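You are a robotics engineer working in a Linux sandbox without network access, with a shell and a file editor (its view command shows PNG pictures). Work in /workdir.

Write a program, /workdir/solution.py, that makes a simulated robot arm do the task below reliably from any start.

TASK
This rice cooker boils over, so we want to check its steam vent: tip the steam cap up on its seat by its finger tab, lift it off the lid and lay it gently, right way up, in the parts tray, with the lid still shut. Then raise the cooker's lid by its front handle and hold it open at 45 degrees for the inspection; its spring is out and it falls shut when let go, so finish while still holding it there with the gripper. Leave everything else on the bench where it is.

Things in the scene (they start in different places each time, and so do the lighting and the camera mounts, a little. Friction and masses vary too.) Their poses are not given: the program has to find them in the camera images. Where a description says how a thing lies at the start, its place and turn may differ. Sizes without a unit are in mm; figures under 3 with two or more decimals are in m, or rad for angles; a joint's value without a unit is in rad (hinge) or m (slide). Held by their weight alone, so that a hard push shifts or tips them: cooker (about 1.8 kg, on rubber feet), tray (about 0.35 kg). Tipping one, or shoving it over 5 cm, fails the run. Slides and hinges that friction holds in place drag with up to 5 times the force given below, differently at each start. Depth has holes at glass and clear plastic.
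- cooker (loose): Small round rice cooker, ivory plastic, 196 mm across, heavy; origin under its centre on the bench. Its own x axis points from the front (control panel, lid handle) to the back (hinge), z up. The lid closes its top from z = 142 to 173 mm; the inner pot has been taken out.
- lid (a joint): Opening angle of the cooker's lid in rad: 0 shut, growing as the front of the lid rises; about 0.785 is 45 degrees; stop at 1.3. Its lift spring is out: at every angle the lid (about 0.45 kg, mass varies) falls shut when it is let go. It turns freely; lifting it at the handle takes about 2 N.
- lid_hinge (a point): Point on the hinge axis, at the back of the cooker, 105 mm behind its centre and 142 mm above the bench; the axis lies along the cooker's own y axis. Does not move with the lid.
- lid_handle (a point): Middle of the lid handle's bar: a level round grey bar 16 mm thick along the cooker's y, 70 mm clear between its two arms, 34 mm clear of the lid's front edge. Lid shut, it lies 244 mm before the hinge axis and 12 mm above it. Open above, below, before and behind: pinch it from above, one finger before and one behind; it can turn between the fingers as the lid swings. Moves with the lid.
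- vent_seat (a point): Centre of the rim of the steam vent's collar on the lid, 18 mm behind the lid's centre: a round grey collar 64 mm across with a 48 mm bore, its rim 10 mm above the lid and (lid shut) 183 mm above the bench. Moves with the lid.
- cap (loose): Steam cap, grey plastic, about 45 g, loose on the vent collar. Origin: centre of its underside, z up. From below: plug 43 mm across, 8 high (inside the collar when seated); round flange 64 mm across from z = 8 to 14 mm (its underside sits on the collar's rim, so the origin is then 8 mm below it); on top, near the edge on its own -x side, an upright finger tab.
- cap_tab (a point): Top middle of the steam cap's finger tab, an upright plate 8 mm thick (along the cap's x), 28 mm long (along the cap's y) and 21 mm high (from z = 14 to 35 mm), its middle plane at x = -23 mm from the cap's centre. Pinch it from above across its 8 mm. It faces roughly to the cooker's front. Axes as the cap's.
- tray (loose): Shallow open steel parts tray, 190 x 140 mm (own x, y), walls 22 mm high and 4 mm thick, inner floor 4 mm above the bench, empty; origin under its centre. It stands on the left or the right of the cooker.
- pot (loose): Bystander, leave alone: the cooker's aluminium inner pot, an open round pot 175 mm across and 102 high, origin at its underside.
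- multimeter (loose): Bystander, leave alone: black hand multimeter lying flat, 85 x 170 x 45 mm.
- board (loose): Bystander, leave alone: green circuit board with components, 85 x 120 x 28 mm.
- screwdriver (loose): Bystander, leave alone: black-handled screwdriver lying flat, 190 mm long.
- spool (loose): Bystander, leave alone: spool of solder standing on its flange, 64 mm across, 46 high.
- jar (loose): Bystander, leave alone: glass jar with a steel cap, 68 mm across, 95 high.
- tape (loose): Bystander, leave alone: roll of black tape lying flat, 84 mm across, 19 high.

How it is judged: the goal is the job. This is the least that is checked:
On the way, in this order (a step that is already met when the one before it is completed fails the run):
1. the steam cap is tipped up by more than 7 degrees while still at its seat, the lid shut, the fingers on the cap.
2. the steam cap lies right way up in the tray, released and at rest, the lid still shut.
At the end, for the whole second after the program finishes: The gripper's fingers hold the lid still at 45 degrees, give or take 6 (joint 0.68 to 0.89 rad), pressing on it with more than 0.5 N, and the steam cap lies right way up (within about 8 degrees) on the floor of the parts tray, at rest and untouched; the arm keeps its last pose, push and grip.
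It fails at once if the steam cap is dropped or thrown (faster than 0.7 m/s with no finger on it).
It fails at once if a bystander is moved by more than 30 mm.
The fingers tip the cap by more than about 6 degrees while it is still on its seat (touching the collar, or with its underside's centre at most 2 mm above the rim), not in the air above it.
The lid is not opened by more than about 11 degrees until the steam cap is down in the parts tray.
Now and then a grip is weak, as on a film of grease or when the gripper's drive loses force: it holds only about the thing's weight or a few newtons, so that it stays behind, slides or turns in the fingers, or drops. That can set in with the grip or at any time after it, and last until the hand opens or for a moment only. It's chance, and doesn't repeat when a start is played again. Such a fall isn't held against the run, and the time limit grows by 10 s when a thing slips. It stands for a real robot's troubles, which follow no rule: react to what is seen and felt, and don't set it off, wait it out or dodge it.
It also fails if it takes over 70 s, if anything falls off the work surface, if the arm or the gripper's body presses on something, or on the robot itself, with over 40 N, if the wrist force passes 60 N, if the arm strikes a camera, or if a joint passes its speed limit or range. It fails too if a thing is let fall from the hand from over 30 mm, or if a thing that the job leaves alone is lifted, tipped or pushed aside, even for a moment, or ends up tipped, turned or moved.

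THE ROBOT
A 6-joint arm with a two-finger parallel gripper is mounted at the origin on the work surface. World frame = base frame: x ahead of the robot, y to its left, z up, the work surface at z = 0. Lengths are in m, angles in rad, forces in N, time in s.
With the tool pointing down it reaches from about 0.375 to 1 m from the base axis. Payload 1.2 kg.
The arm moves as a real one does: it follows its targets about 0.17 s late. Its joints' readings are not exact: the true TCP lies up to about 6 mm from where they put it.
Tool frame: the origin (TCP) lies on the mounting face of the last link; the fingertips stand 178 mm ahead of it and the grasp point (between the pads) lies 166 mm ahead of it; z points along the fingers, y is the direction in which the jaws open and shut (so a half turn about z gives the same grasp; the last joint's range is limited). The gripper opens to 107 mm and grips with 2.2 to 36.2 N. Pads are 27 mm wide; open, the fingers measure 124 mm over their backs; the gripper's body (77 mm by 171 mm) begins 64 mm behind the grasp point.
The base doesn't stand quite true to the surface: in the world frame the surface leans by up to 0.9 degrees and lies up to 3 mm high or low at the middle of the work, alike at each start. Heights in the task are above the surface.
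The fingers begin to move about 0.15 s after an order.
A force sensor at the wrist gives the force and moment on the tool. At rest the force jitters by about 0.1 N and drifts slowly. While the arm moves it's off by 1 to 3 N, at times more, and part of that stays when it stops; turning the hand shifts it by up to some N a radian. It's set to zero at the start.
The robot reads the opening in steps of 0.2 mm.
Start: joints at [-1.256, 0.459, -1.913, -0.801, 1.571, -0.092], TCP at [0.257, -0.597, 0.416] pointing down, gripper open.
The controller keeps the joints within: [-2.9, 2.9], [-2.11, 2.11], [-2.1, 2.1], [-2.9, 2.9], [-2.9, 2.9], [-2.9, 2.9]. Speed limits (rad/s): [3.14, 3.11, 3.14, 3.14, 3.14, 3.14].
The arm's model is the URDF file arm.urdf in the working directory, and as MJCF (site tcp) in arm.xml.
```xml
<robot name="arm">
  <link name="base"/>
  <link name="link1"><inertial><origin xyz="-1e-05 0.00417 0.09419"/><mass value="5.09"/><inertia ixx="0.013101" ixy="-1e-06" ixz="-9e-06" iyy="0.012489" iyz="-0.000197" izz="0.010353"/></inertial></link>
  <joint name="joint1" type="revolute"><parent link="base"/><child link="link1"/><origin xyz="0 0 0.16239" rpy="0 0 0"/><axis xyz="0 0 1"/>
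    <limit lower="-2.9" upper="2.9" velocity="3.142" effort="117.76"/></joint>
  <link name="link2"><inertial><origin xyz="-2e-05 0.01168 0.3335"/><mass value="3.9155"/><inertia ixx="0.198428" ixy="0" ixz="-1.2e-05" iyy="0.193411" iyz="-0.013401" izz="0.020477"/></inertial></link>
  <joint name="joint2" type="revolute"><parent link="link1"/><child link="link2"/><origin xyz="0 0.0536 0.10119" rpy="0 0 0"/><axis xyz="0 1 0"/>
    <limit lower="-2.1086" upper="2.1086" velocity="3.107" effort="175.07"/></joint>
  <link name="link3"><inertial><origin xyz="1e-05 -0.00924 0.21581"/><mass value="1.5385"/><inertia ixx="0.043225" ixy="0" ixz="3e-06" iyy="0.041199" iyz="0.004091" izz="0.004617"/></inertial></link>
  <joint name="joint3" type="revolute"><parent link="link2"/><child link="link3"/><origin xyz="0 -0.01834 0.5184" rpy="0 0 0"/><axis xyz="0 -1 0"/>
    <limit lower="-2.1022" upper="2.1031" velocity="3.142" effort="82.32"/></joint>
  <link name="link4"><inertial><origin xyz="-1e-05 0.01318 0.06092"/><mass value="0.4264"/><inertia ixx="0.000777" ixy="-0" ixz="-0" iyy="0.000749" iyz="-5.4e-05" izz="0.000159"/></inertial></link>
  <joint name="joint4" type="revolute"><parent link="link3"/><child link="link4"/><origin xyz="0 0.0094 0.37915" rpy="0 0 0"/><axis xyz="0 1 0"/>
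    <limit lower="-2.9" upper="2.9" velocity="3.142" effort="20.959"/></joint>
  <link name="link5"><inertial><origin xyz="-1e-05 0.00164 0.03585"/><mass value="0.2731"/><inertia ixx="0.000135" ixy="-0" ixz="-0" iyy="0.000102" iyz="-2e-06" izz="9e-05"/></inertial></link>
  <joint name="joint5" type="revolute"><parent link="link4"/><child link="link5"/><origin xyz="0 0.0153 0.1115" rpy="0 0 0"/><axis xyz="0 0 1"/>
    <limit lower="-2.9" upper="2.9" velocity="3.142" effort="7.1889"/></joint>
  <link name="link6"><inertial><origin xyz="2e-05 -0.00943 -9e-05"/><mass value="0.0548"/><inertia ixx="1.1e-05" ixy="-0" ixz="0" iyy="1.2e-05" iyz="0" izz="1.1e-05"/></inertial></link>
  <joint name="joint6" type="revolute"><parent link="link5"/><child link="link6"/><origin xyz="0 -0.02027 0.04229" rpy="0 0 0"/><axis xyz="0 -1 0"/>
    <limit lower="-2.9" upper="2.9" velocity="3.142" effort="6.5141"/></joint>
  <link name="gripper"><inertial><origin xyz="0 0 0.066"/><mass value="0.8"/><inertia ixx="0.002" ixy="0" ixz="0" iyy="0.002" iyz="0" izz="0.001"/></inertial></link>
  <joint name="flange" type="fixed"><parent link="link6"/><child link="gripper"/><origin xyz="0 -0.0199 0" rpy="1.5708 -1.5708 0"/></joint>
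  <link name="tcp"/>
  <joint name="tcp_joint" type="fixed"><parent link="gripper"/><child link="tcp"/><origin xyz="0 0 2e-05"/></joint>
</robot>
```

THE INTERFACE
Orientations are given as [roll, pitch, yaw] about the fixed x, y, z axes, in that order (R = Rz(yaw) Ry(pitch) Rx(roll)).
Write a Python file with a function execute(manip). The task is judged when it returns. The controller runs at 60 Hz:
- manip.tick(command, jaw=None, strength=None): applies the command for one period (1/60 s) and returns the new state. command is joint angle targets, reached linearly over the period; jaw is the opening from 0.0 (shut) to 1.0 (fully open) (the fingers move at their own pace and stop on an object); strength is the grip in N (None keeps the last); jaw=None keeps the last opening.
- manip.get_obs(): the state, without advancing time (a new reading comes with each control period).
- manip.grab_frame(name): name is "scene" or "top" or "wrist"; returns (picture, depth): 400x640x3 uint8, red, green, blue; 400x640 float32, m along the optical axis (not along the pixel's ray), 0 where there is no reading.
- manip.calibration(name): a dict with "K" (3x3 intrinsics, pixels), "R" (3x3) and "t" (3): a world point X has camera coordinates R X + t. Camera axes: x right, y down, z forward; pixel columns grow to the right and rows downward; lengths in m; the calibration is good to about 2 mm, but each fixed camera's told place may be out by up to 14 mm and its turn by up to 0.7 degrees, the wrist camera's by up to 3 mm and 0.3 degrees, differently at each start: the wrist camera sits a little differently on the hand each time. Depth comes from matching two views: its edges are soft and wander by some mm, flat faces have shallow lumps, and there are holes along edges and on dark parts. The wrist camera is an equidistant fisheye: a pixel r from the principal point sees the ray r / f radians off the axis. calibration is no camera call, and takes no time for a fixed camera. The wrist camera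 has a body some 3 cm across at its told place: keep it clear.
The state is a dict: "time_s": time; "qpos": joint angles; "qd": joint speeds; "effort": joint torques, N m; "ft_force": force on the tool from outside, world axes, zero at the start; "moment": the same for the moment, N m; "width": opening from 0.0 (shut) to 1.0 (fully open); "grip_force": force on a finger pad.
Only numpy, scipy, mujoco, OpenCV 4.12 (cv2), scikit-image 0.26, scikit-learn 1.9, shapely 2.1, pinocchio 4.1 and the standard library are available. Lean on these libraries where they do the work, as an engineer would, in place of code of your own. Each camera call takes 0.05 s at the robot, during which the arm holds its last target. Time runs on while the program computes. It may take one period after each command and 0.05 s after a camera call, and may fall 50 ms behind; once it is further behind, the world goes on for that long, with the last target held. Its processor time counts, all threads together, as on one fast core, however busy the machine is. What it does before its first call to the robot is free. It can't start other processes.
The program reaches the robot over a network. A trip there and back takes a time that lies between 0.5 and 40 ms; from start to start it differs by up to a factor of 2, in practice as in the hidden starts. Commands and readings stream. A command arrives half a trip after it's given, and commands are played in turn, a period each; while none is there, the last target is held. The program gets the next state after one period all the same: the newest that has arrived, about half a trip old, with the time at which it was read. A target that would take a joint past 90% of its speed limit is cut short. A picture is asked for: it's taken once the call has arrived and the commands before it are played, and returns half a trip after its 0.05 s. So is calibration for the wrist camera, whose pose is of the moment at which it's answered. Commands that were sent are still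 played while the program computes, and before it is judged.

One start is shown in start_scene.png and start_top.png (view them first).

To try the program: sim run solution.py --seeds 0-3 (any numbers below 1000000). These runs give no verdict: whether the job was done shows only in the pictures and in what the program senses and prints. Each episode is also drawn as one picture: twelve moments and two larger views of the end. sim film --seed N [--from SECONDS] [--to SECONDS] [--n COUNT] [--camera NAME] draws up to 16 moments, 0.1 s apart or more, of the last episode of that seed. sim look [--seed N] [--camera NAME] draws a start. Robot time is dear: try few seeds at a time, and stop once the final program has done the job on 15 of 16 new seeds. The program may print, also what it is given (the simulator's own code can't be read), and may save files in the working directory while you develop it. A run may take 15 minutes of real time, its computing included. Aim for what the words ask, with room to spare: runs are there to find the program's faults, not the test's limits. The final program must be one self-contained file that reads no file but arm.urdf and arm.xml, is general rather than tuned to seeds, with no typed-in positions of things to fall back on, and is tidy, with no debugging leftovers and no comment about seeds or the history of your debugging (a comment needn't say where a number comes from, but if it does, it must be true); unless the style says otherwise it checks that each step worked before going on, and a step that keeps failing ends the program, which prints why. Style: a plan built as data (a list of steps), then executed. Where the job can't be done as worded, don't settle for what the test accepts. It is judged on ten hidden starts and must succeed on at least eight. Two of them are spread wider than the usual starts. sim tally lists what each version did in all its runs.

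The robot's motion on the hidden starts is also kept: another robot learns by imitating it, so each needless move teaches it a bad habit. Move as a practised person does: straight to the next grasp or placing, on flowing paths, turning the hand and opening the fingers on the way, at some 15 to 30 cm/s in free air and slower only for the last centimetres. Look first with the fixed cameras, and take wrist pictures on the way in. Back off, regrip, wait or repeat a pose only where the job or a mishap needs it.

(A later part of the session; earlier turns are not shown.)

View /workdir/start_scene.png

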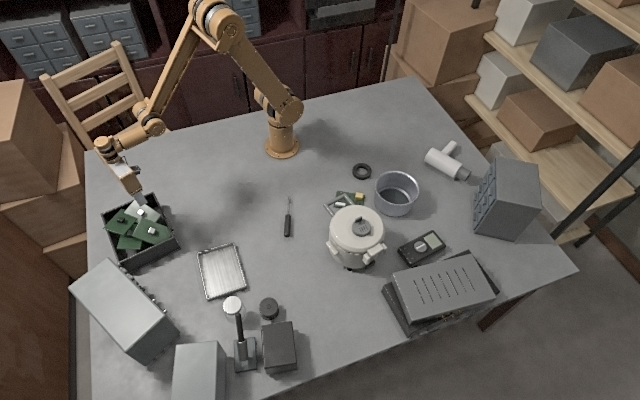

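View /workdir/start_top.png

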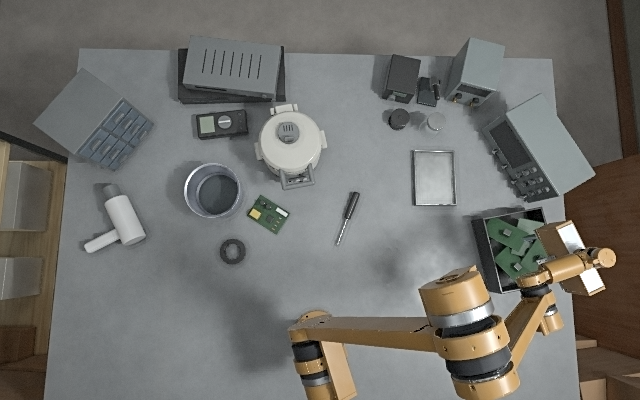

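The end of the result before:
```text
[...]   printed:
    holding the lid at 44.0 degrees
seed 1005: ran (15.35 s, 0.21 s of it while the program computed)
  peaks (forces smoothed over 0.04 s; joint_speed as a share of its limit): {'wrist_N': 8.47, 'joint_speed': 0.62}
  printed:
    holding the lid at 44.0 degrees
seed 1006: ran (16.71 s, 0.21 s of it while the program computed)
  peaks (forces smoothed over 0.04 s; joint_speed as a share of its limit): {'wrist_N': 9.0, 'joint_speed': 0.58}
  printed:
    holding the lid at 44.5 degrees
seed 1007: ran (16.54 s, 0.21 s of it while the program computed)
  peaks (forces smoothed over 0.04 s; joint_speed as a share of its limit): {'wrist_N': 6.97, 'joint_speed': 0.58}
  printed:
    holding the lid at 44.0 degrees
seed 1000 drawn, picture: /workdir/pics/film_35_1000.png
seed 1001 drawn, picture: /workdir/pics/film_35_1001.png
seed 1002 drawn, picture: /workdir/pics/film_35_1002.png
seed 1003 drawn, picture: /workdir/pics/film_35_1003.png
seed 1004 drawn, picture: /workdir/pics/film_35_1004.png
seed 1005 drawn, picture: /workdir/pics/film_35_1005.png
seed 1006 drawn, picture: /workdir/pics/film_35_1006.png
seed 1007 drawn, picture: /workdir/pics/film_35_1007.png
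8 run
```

```bash
cd /workdir; sim run solution.py --seeds 1008-1015; python - <<'E'
import cv2,glob,numpy as np
ims=[cv2.imread(glob.glob(f'pics/film_*_{s}.png')[0])[675:] for s in range(1000,1016)]
for n,k in (('a',0),('b',8)):
    cv2.imwrite(n+'.png',cv2.resize(np.vstack([np.hstack(ims[k+i:k+i+2]) for i in (0,2,4,6)]),None,fx=.8,fy=.8,interpolation=cv2.INTER_AREA))
E
```

View /workdir/a.png

View /workdir/b.png

```text
seed 1008: ran (16.27 s, 0.22 s of it while the program computed)
  peaks (forces smoothed over 0.04 s; joint_speed as a share of its limit): {'wrist_N': 8.03, 'joint_speed': 0.62}
  printed:
    holding the lid at 44.0 degrees
seed 1009: ran (16.92 s, 0.22 s of it while the program computed)
  peaks (forces smoothed over 0.04 s; joint_speed as a share of its limit): {'wrist_N': 8.79, 'joint_speed': 0.54}
  printed:
    holding the lid at 44.0 degrees
seed 1010: ran (17.04 s, 0.22 s of it while the program computed)
  peaks (forces smoothed over 0.04 s; joint_speed as a share of its limit): {'wrist_N': 8.51, 'joint_speed': 0.6}
  printed:
    holding the lid at 45.5 degrees
seed 1011: ran (16.42 s, 0.22 s of it while the program computed)
  peaks (forces smoothed over 0.04 s; joint_speed as a share of its limit): {'wrist_N': 8.31, 'joint_speed': 0.58}
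  printed:
    holding the lid at 44.0 degrees
seed 1012: ran (17.63 s, 0.2 s of it while the program computed)
  peaks (forces smoothed over 0.04 s; joint_speed as a share of its limit): {'wrist_N': 8.59, 'joint_speed': 0.59}
  printed:
    holding the lid at 44.5 degrees
seed 1013: ran (16.22 s, 0.18 s of it while the program computed)
  peaks (forces smoothed over 0.04 s; joint_speed as a share of its limit): {'wrist_N': 8.75, 'joint_speed': 0.63}
  printed:
    holding the lid at 44.5 degrees
seed 1014: ran (16.11 s, 0.2 s of it while the program computed)
  peaks (forces smoothed over 0.04 s; joint_speed as a share of its limit): {'wrist_N': 8.43, 'joint_speed': 0.62}
  printed:
    holding the lid at 44.0 degrees
seed 1015: ran (17.21 s, 0.21 s of it while the program computed)
  peaks (forces smoothed over 0.04 s; joint_speed as a share of its limit): {'wrist_N': 8.05, 'joint_speed': 0.56}
  printed:
    holding the lid at 45.5 degrees
seed 1008 drawn, picture: /workdir/pics/film_43_1008.png
seed 1009 drawn, picture: /workdir/pics/film_43_1009.png
seed 1010 drawn, picture: /workdir/pics/film_43_1010.png
seed 1011 drawn, picture: /workdir/pics/film_43_1011.png
seed 1012 drawn, picture: /workdir/pics/film_43_1012.png
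seed 1013 drawn, picture: /workdir/pics/film_43_1013.png
seed 1014 drawn, picture: /workdir/pics/film_43_1014.png
seed 1015 drawn, picture: /workdir/pics/film_43_1015.png
8 run
```

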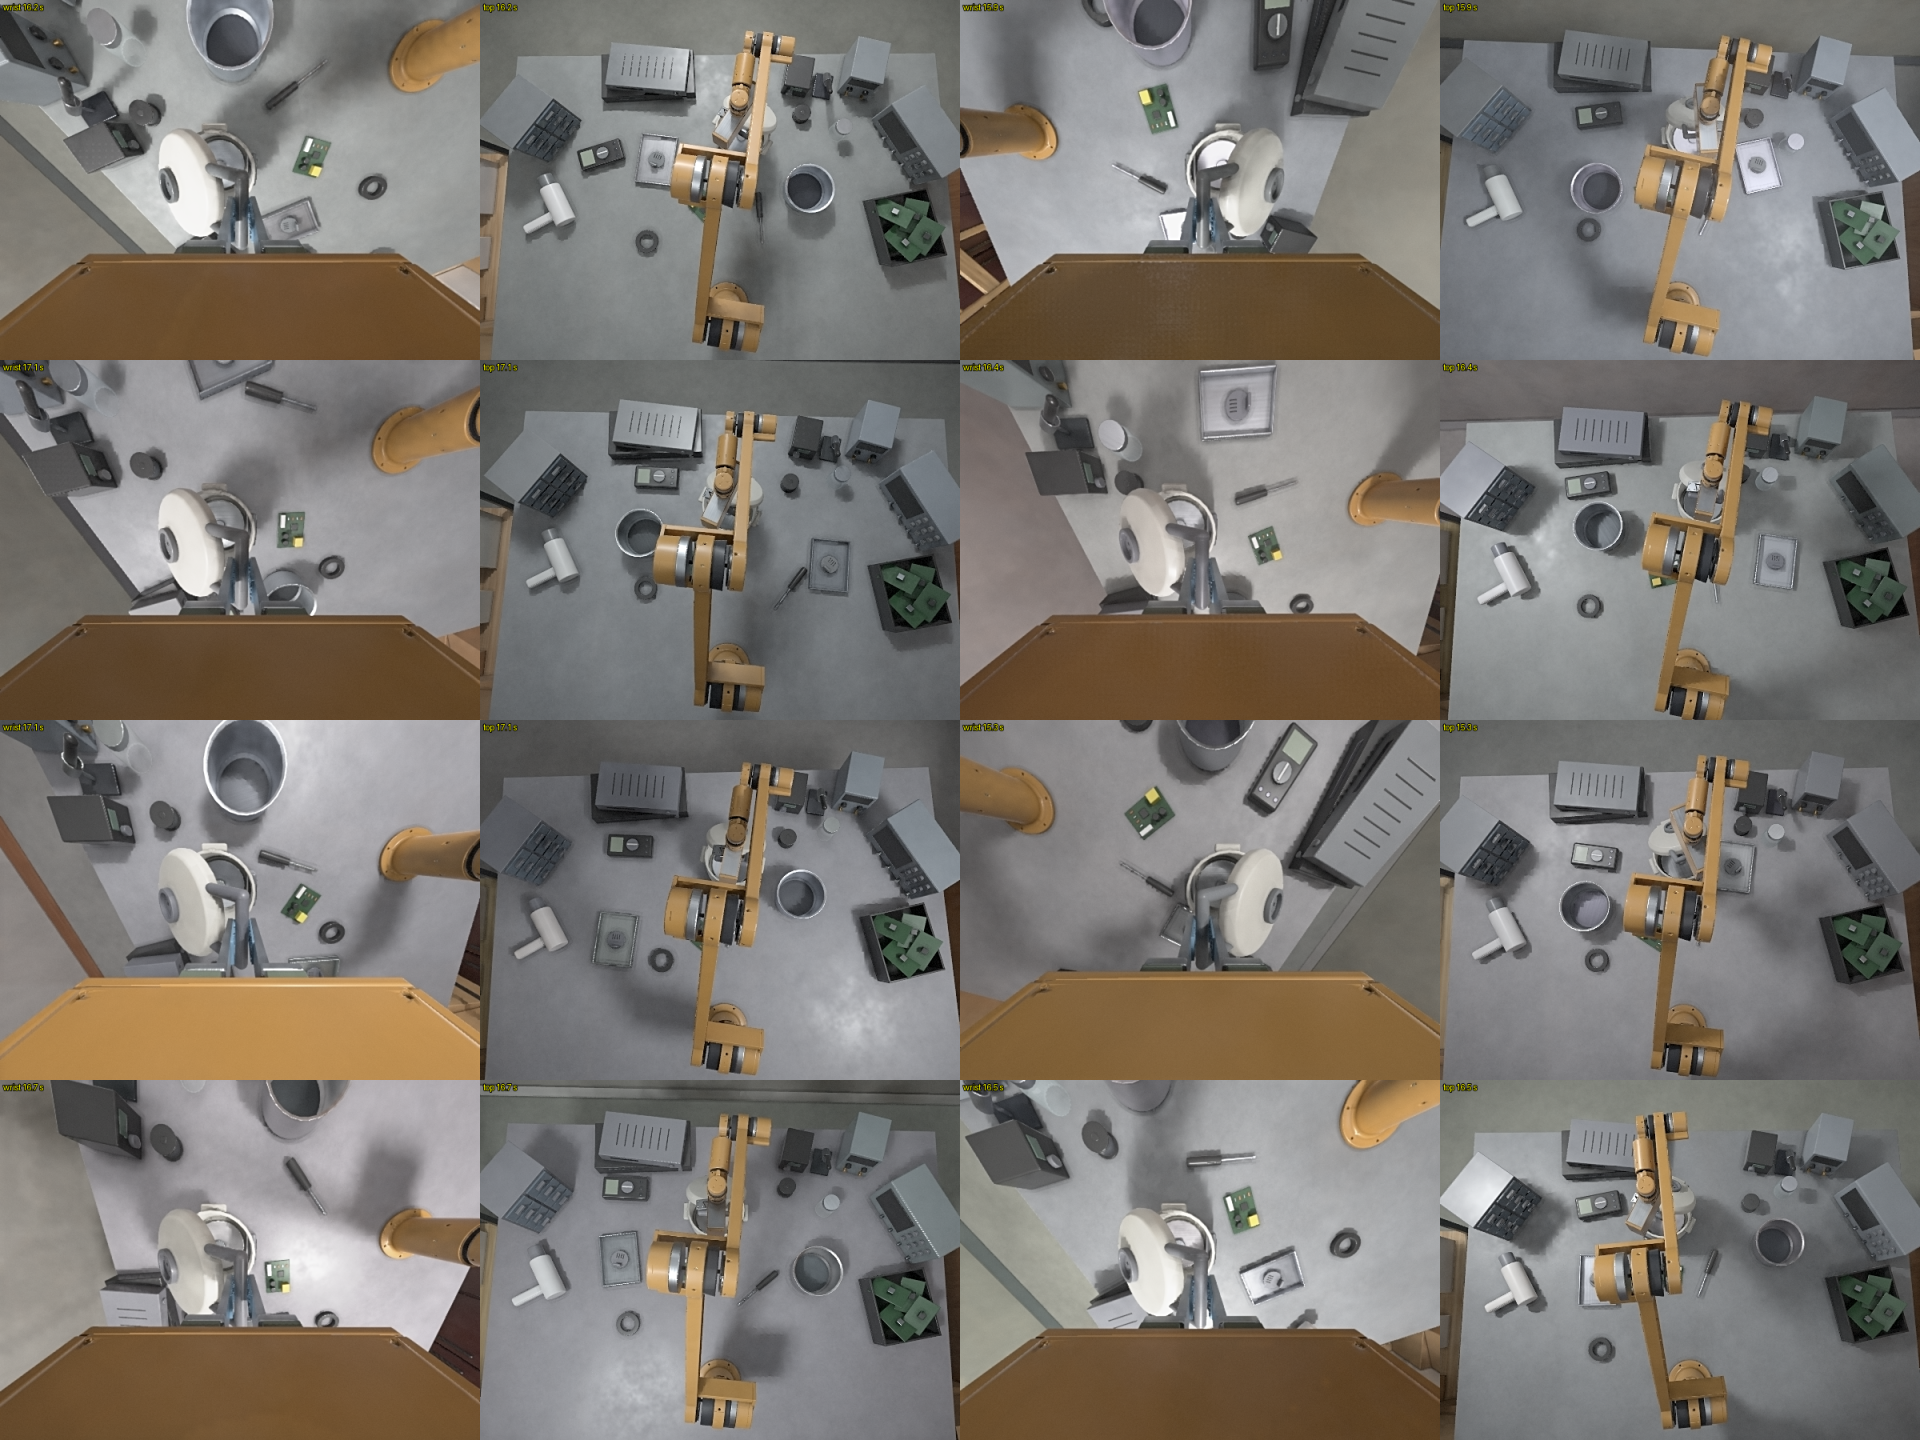

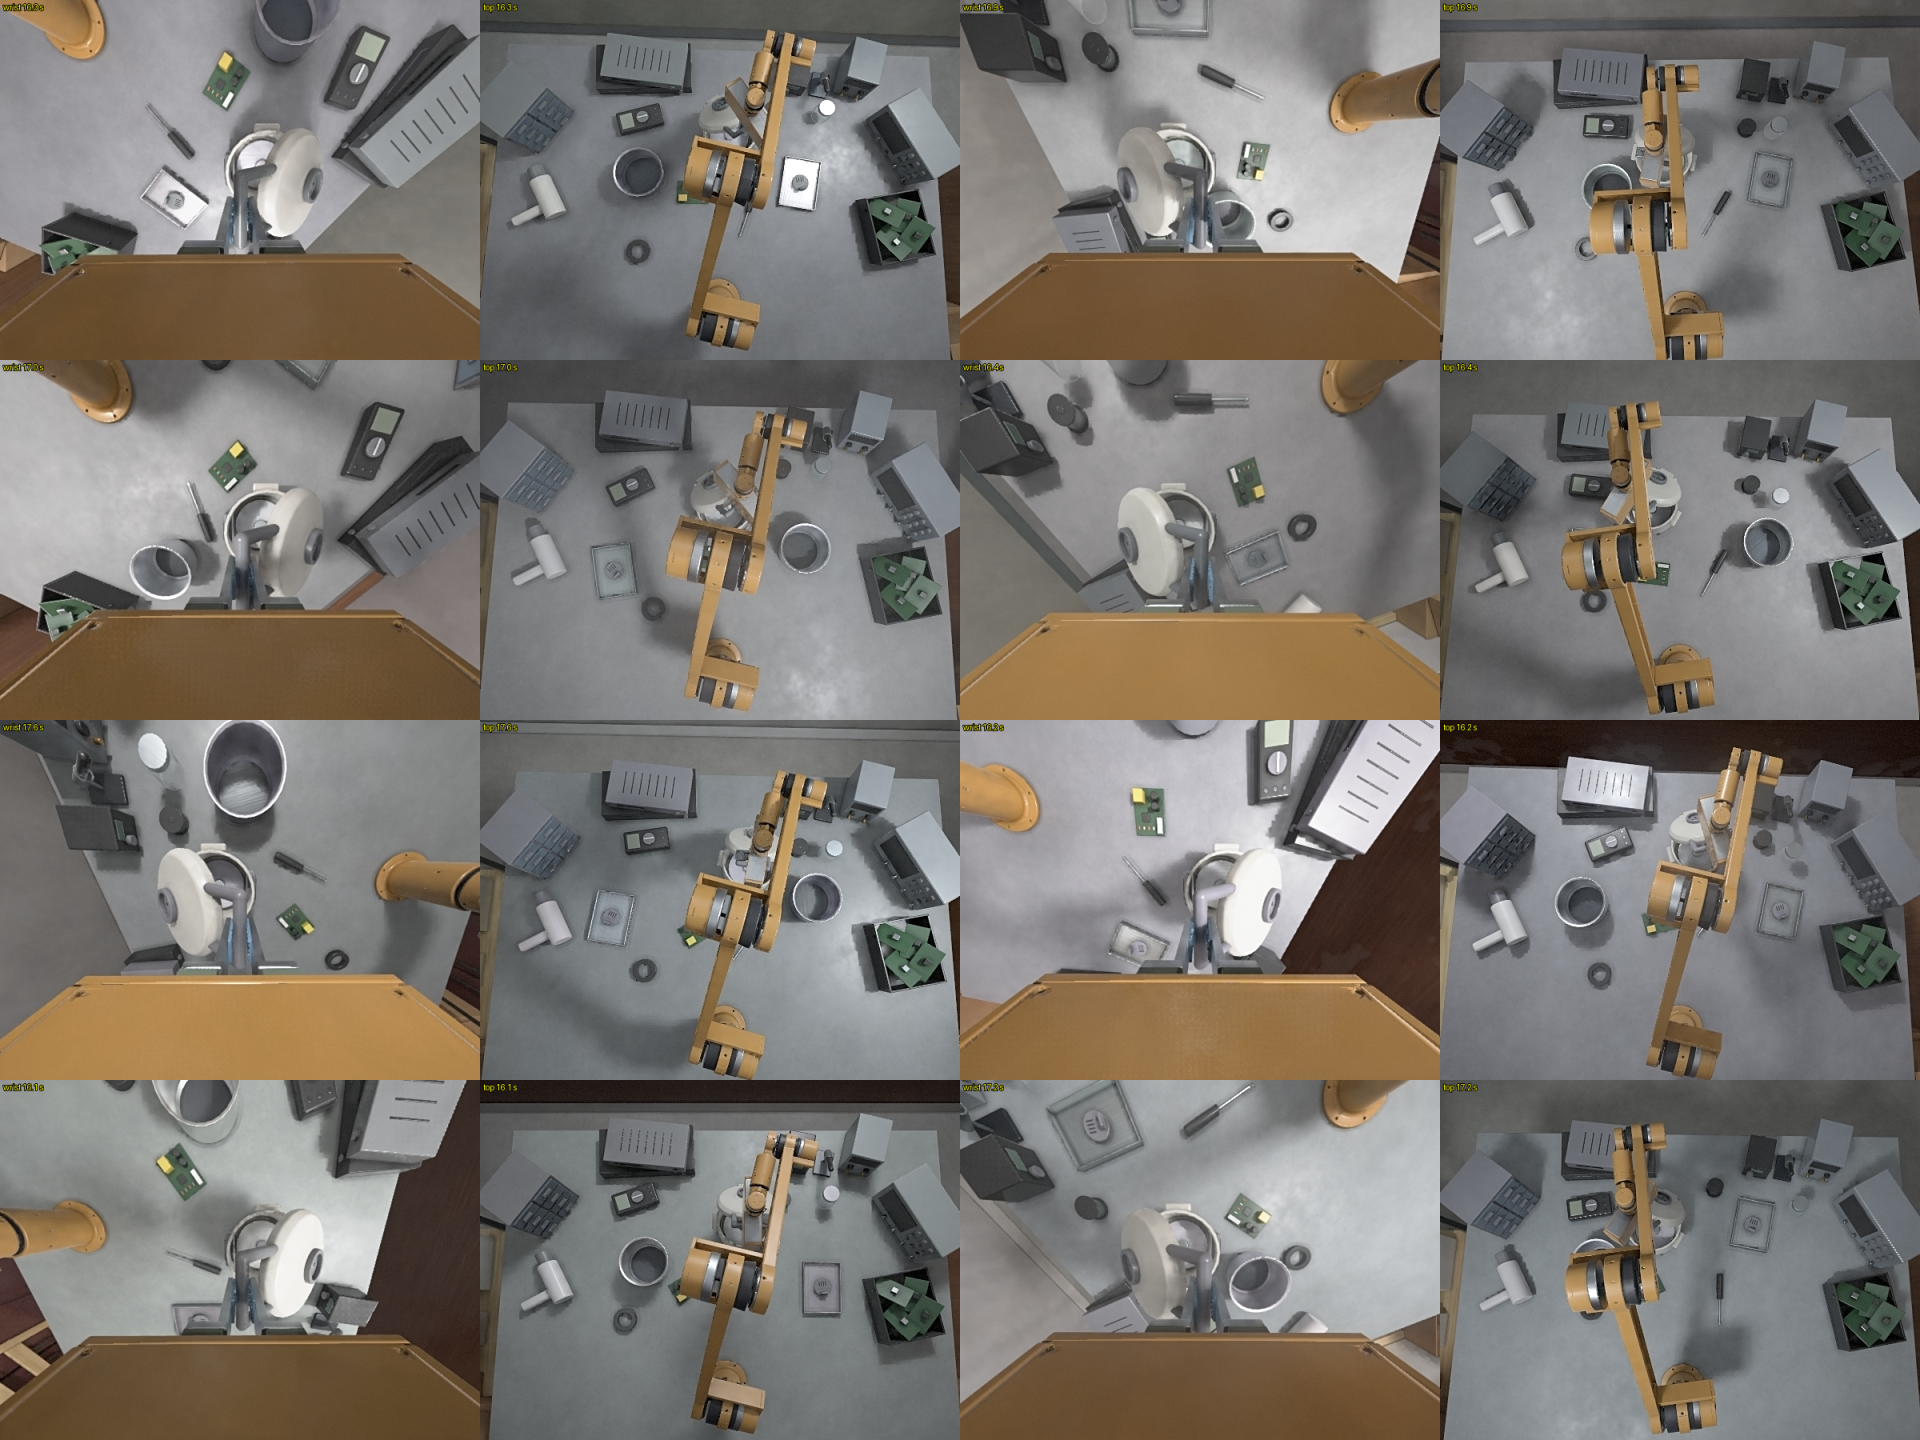

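```bash
cd /workdir; sim tally solution.py; rm -rf dev*.py t.py t[2-5].py v.py v[23].py probe*.py per.py grab.py hooks.py pl.py a.png b.png data __pycache__; ls; grep -n -i -E "seed|debug|pickle" solution.py
```

```text
versions 1-1: 2 runs
version 2, grab.py: 10 runs, on seeds 2-11; peak wrist force 0 N, highest fall 0 mm, largest shift of a thing to be left alone 0 mm
version 3, probe.py: 2 runs, on seeds 0-1; peak wrist force 1 N, highest fall 0 mm, largest shift of a thing to be left alone 0 mm
version 4, probe2.py: 1 runs, on seeds 1; peak wrist force 0 N, highest fall 0 mm, largest shift of a thing to be left alone 0 mm
version 5, dev.py: 2 runs, on seeds 0-1; peak wrist force 15 N, highest fall 0 mm, largest shift of a thing to be left alone 0 mm
version 6, dev.py: 4 runs, on seeds 2-5; peak wrist force 13 N, highest fall 0 mm, largest shift of a thing to be left alone 0 mm
version 7, dev6.py: 1 runs, on seeds 6; peak wrist force 8 N, highest fall 1 mm, largest shift of a thing to be left alone 0 mm
version 8, dev7.py: 1 runs, on seeds 7; peak wrist force 8 N, highest fall 17 mm, largest shift of a thing to be left alone 0 mm
version 9, dev8.py: 1 runs, on seeds 8; peak wrist force 9 N, highest fall 184 mm, largest shift of a thing to be left alone 149 mm
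version 10, dev9.py: 1 runs, on seeds 9; peak wrist force 8 N, highest fall 1 mm, largest shift of a thing to be left alone 0 mm
version 11, dev10.py: 1 runs, on seeds 10; peak wrist force 9 N, highest fall 124 mm, largest shift of a thing to be left alone 0 mm
version 12, dev11.py: 1 runs, on seeds 11; peak wrist force 9 N, highest fall 148 mm, largest shift of a thing to be left alone 0 mm
version 13, solution.py as it stands: 16 runs, on seeds 1000-1015; peak wrist force 9 N, highest fall 0 mm, largest shift of a thing to be left alone 0 mm
arm.urdf
arm.xml
pics
solution.py
start_scene.png
start_top.png
```

```bash
cd /workdir; sim film --seed 8 --from 7.0 --to 8.5 --n 16 --camera scene; sim film --seed 8 --from 8.5 --to 16 --n 16 --camera scene
```

```text
picture: /workdir/pics/part_0_8.png
picture: /workdir/pics/part_1_8.png
```

View /workdir/pics/part_0_8.png

View /workdir/pics/part_1_8.png

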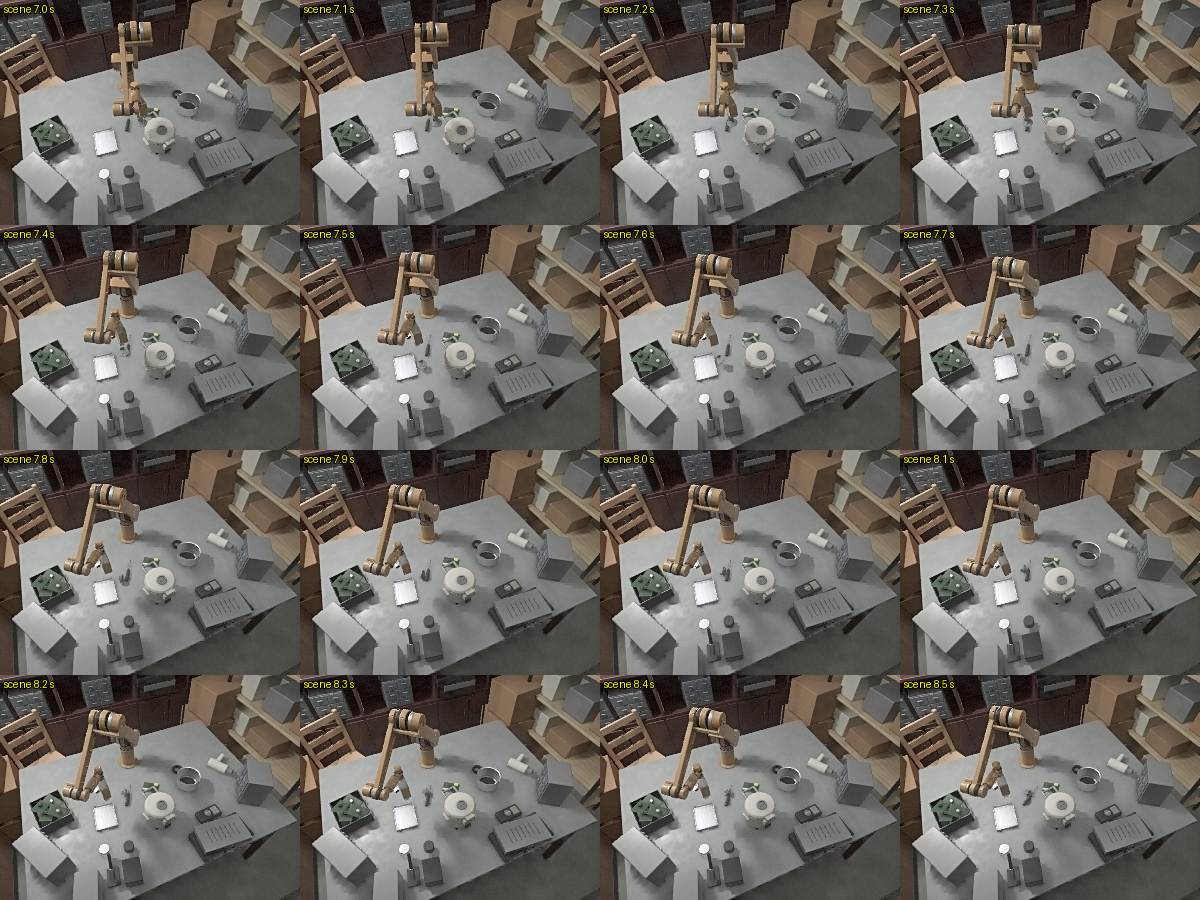

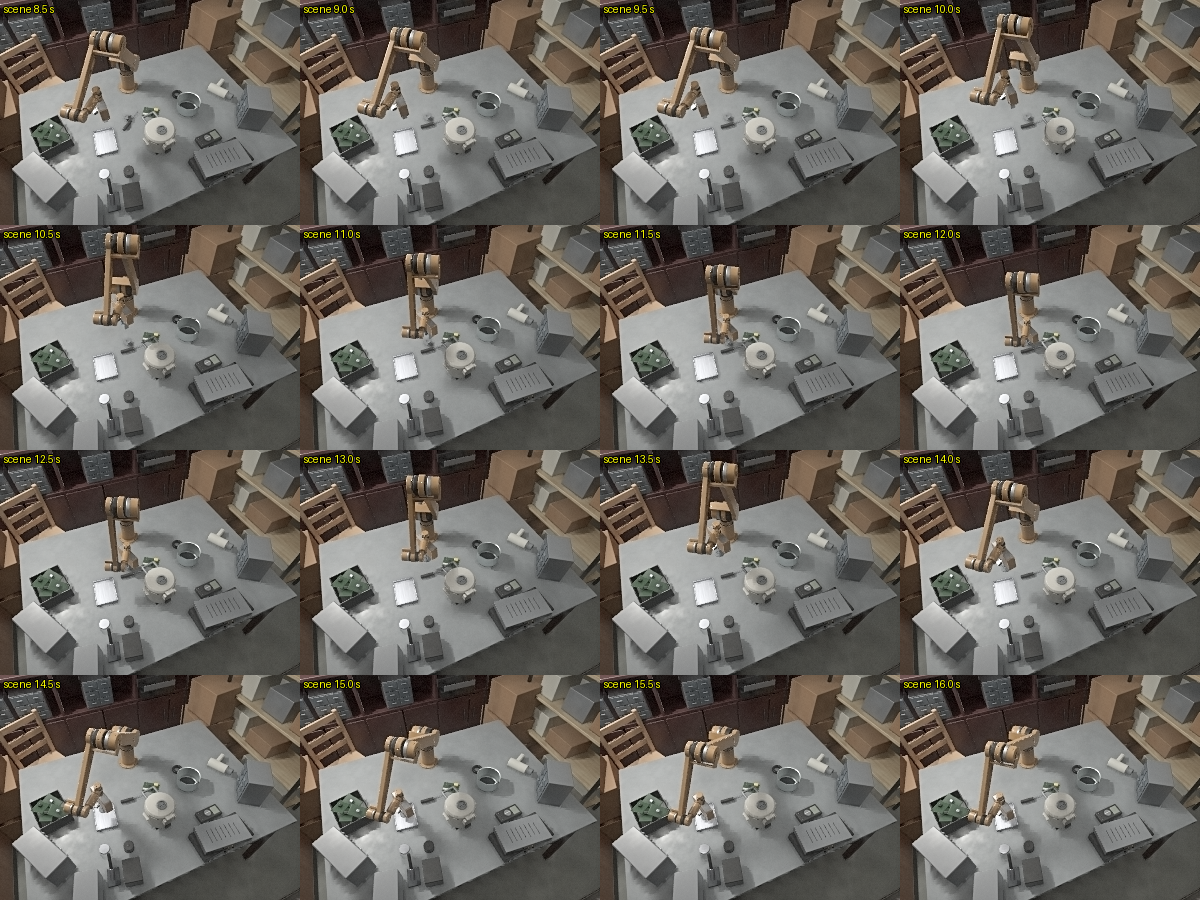

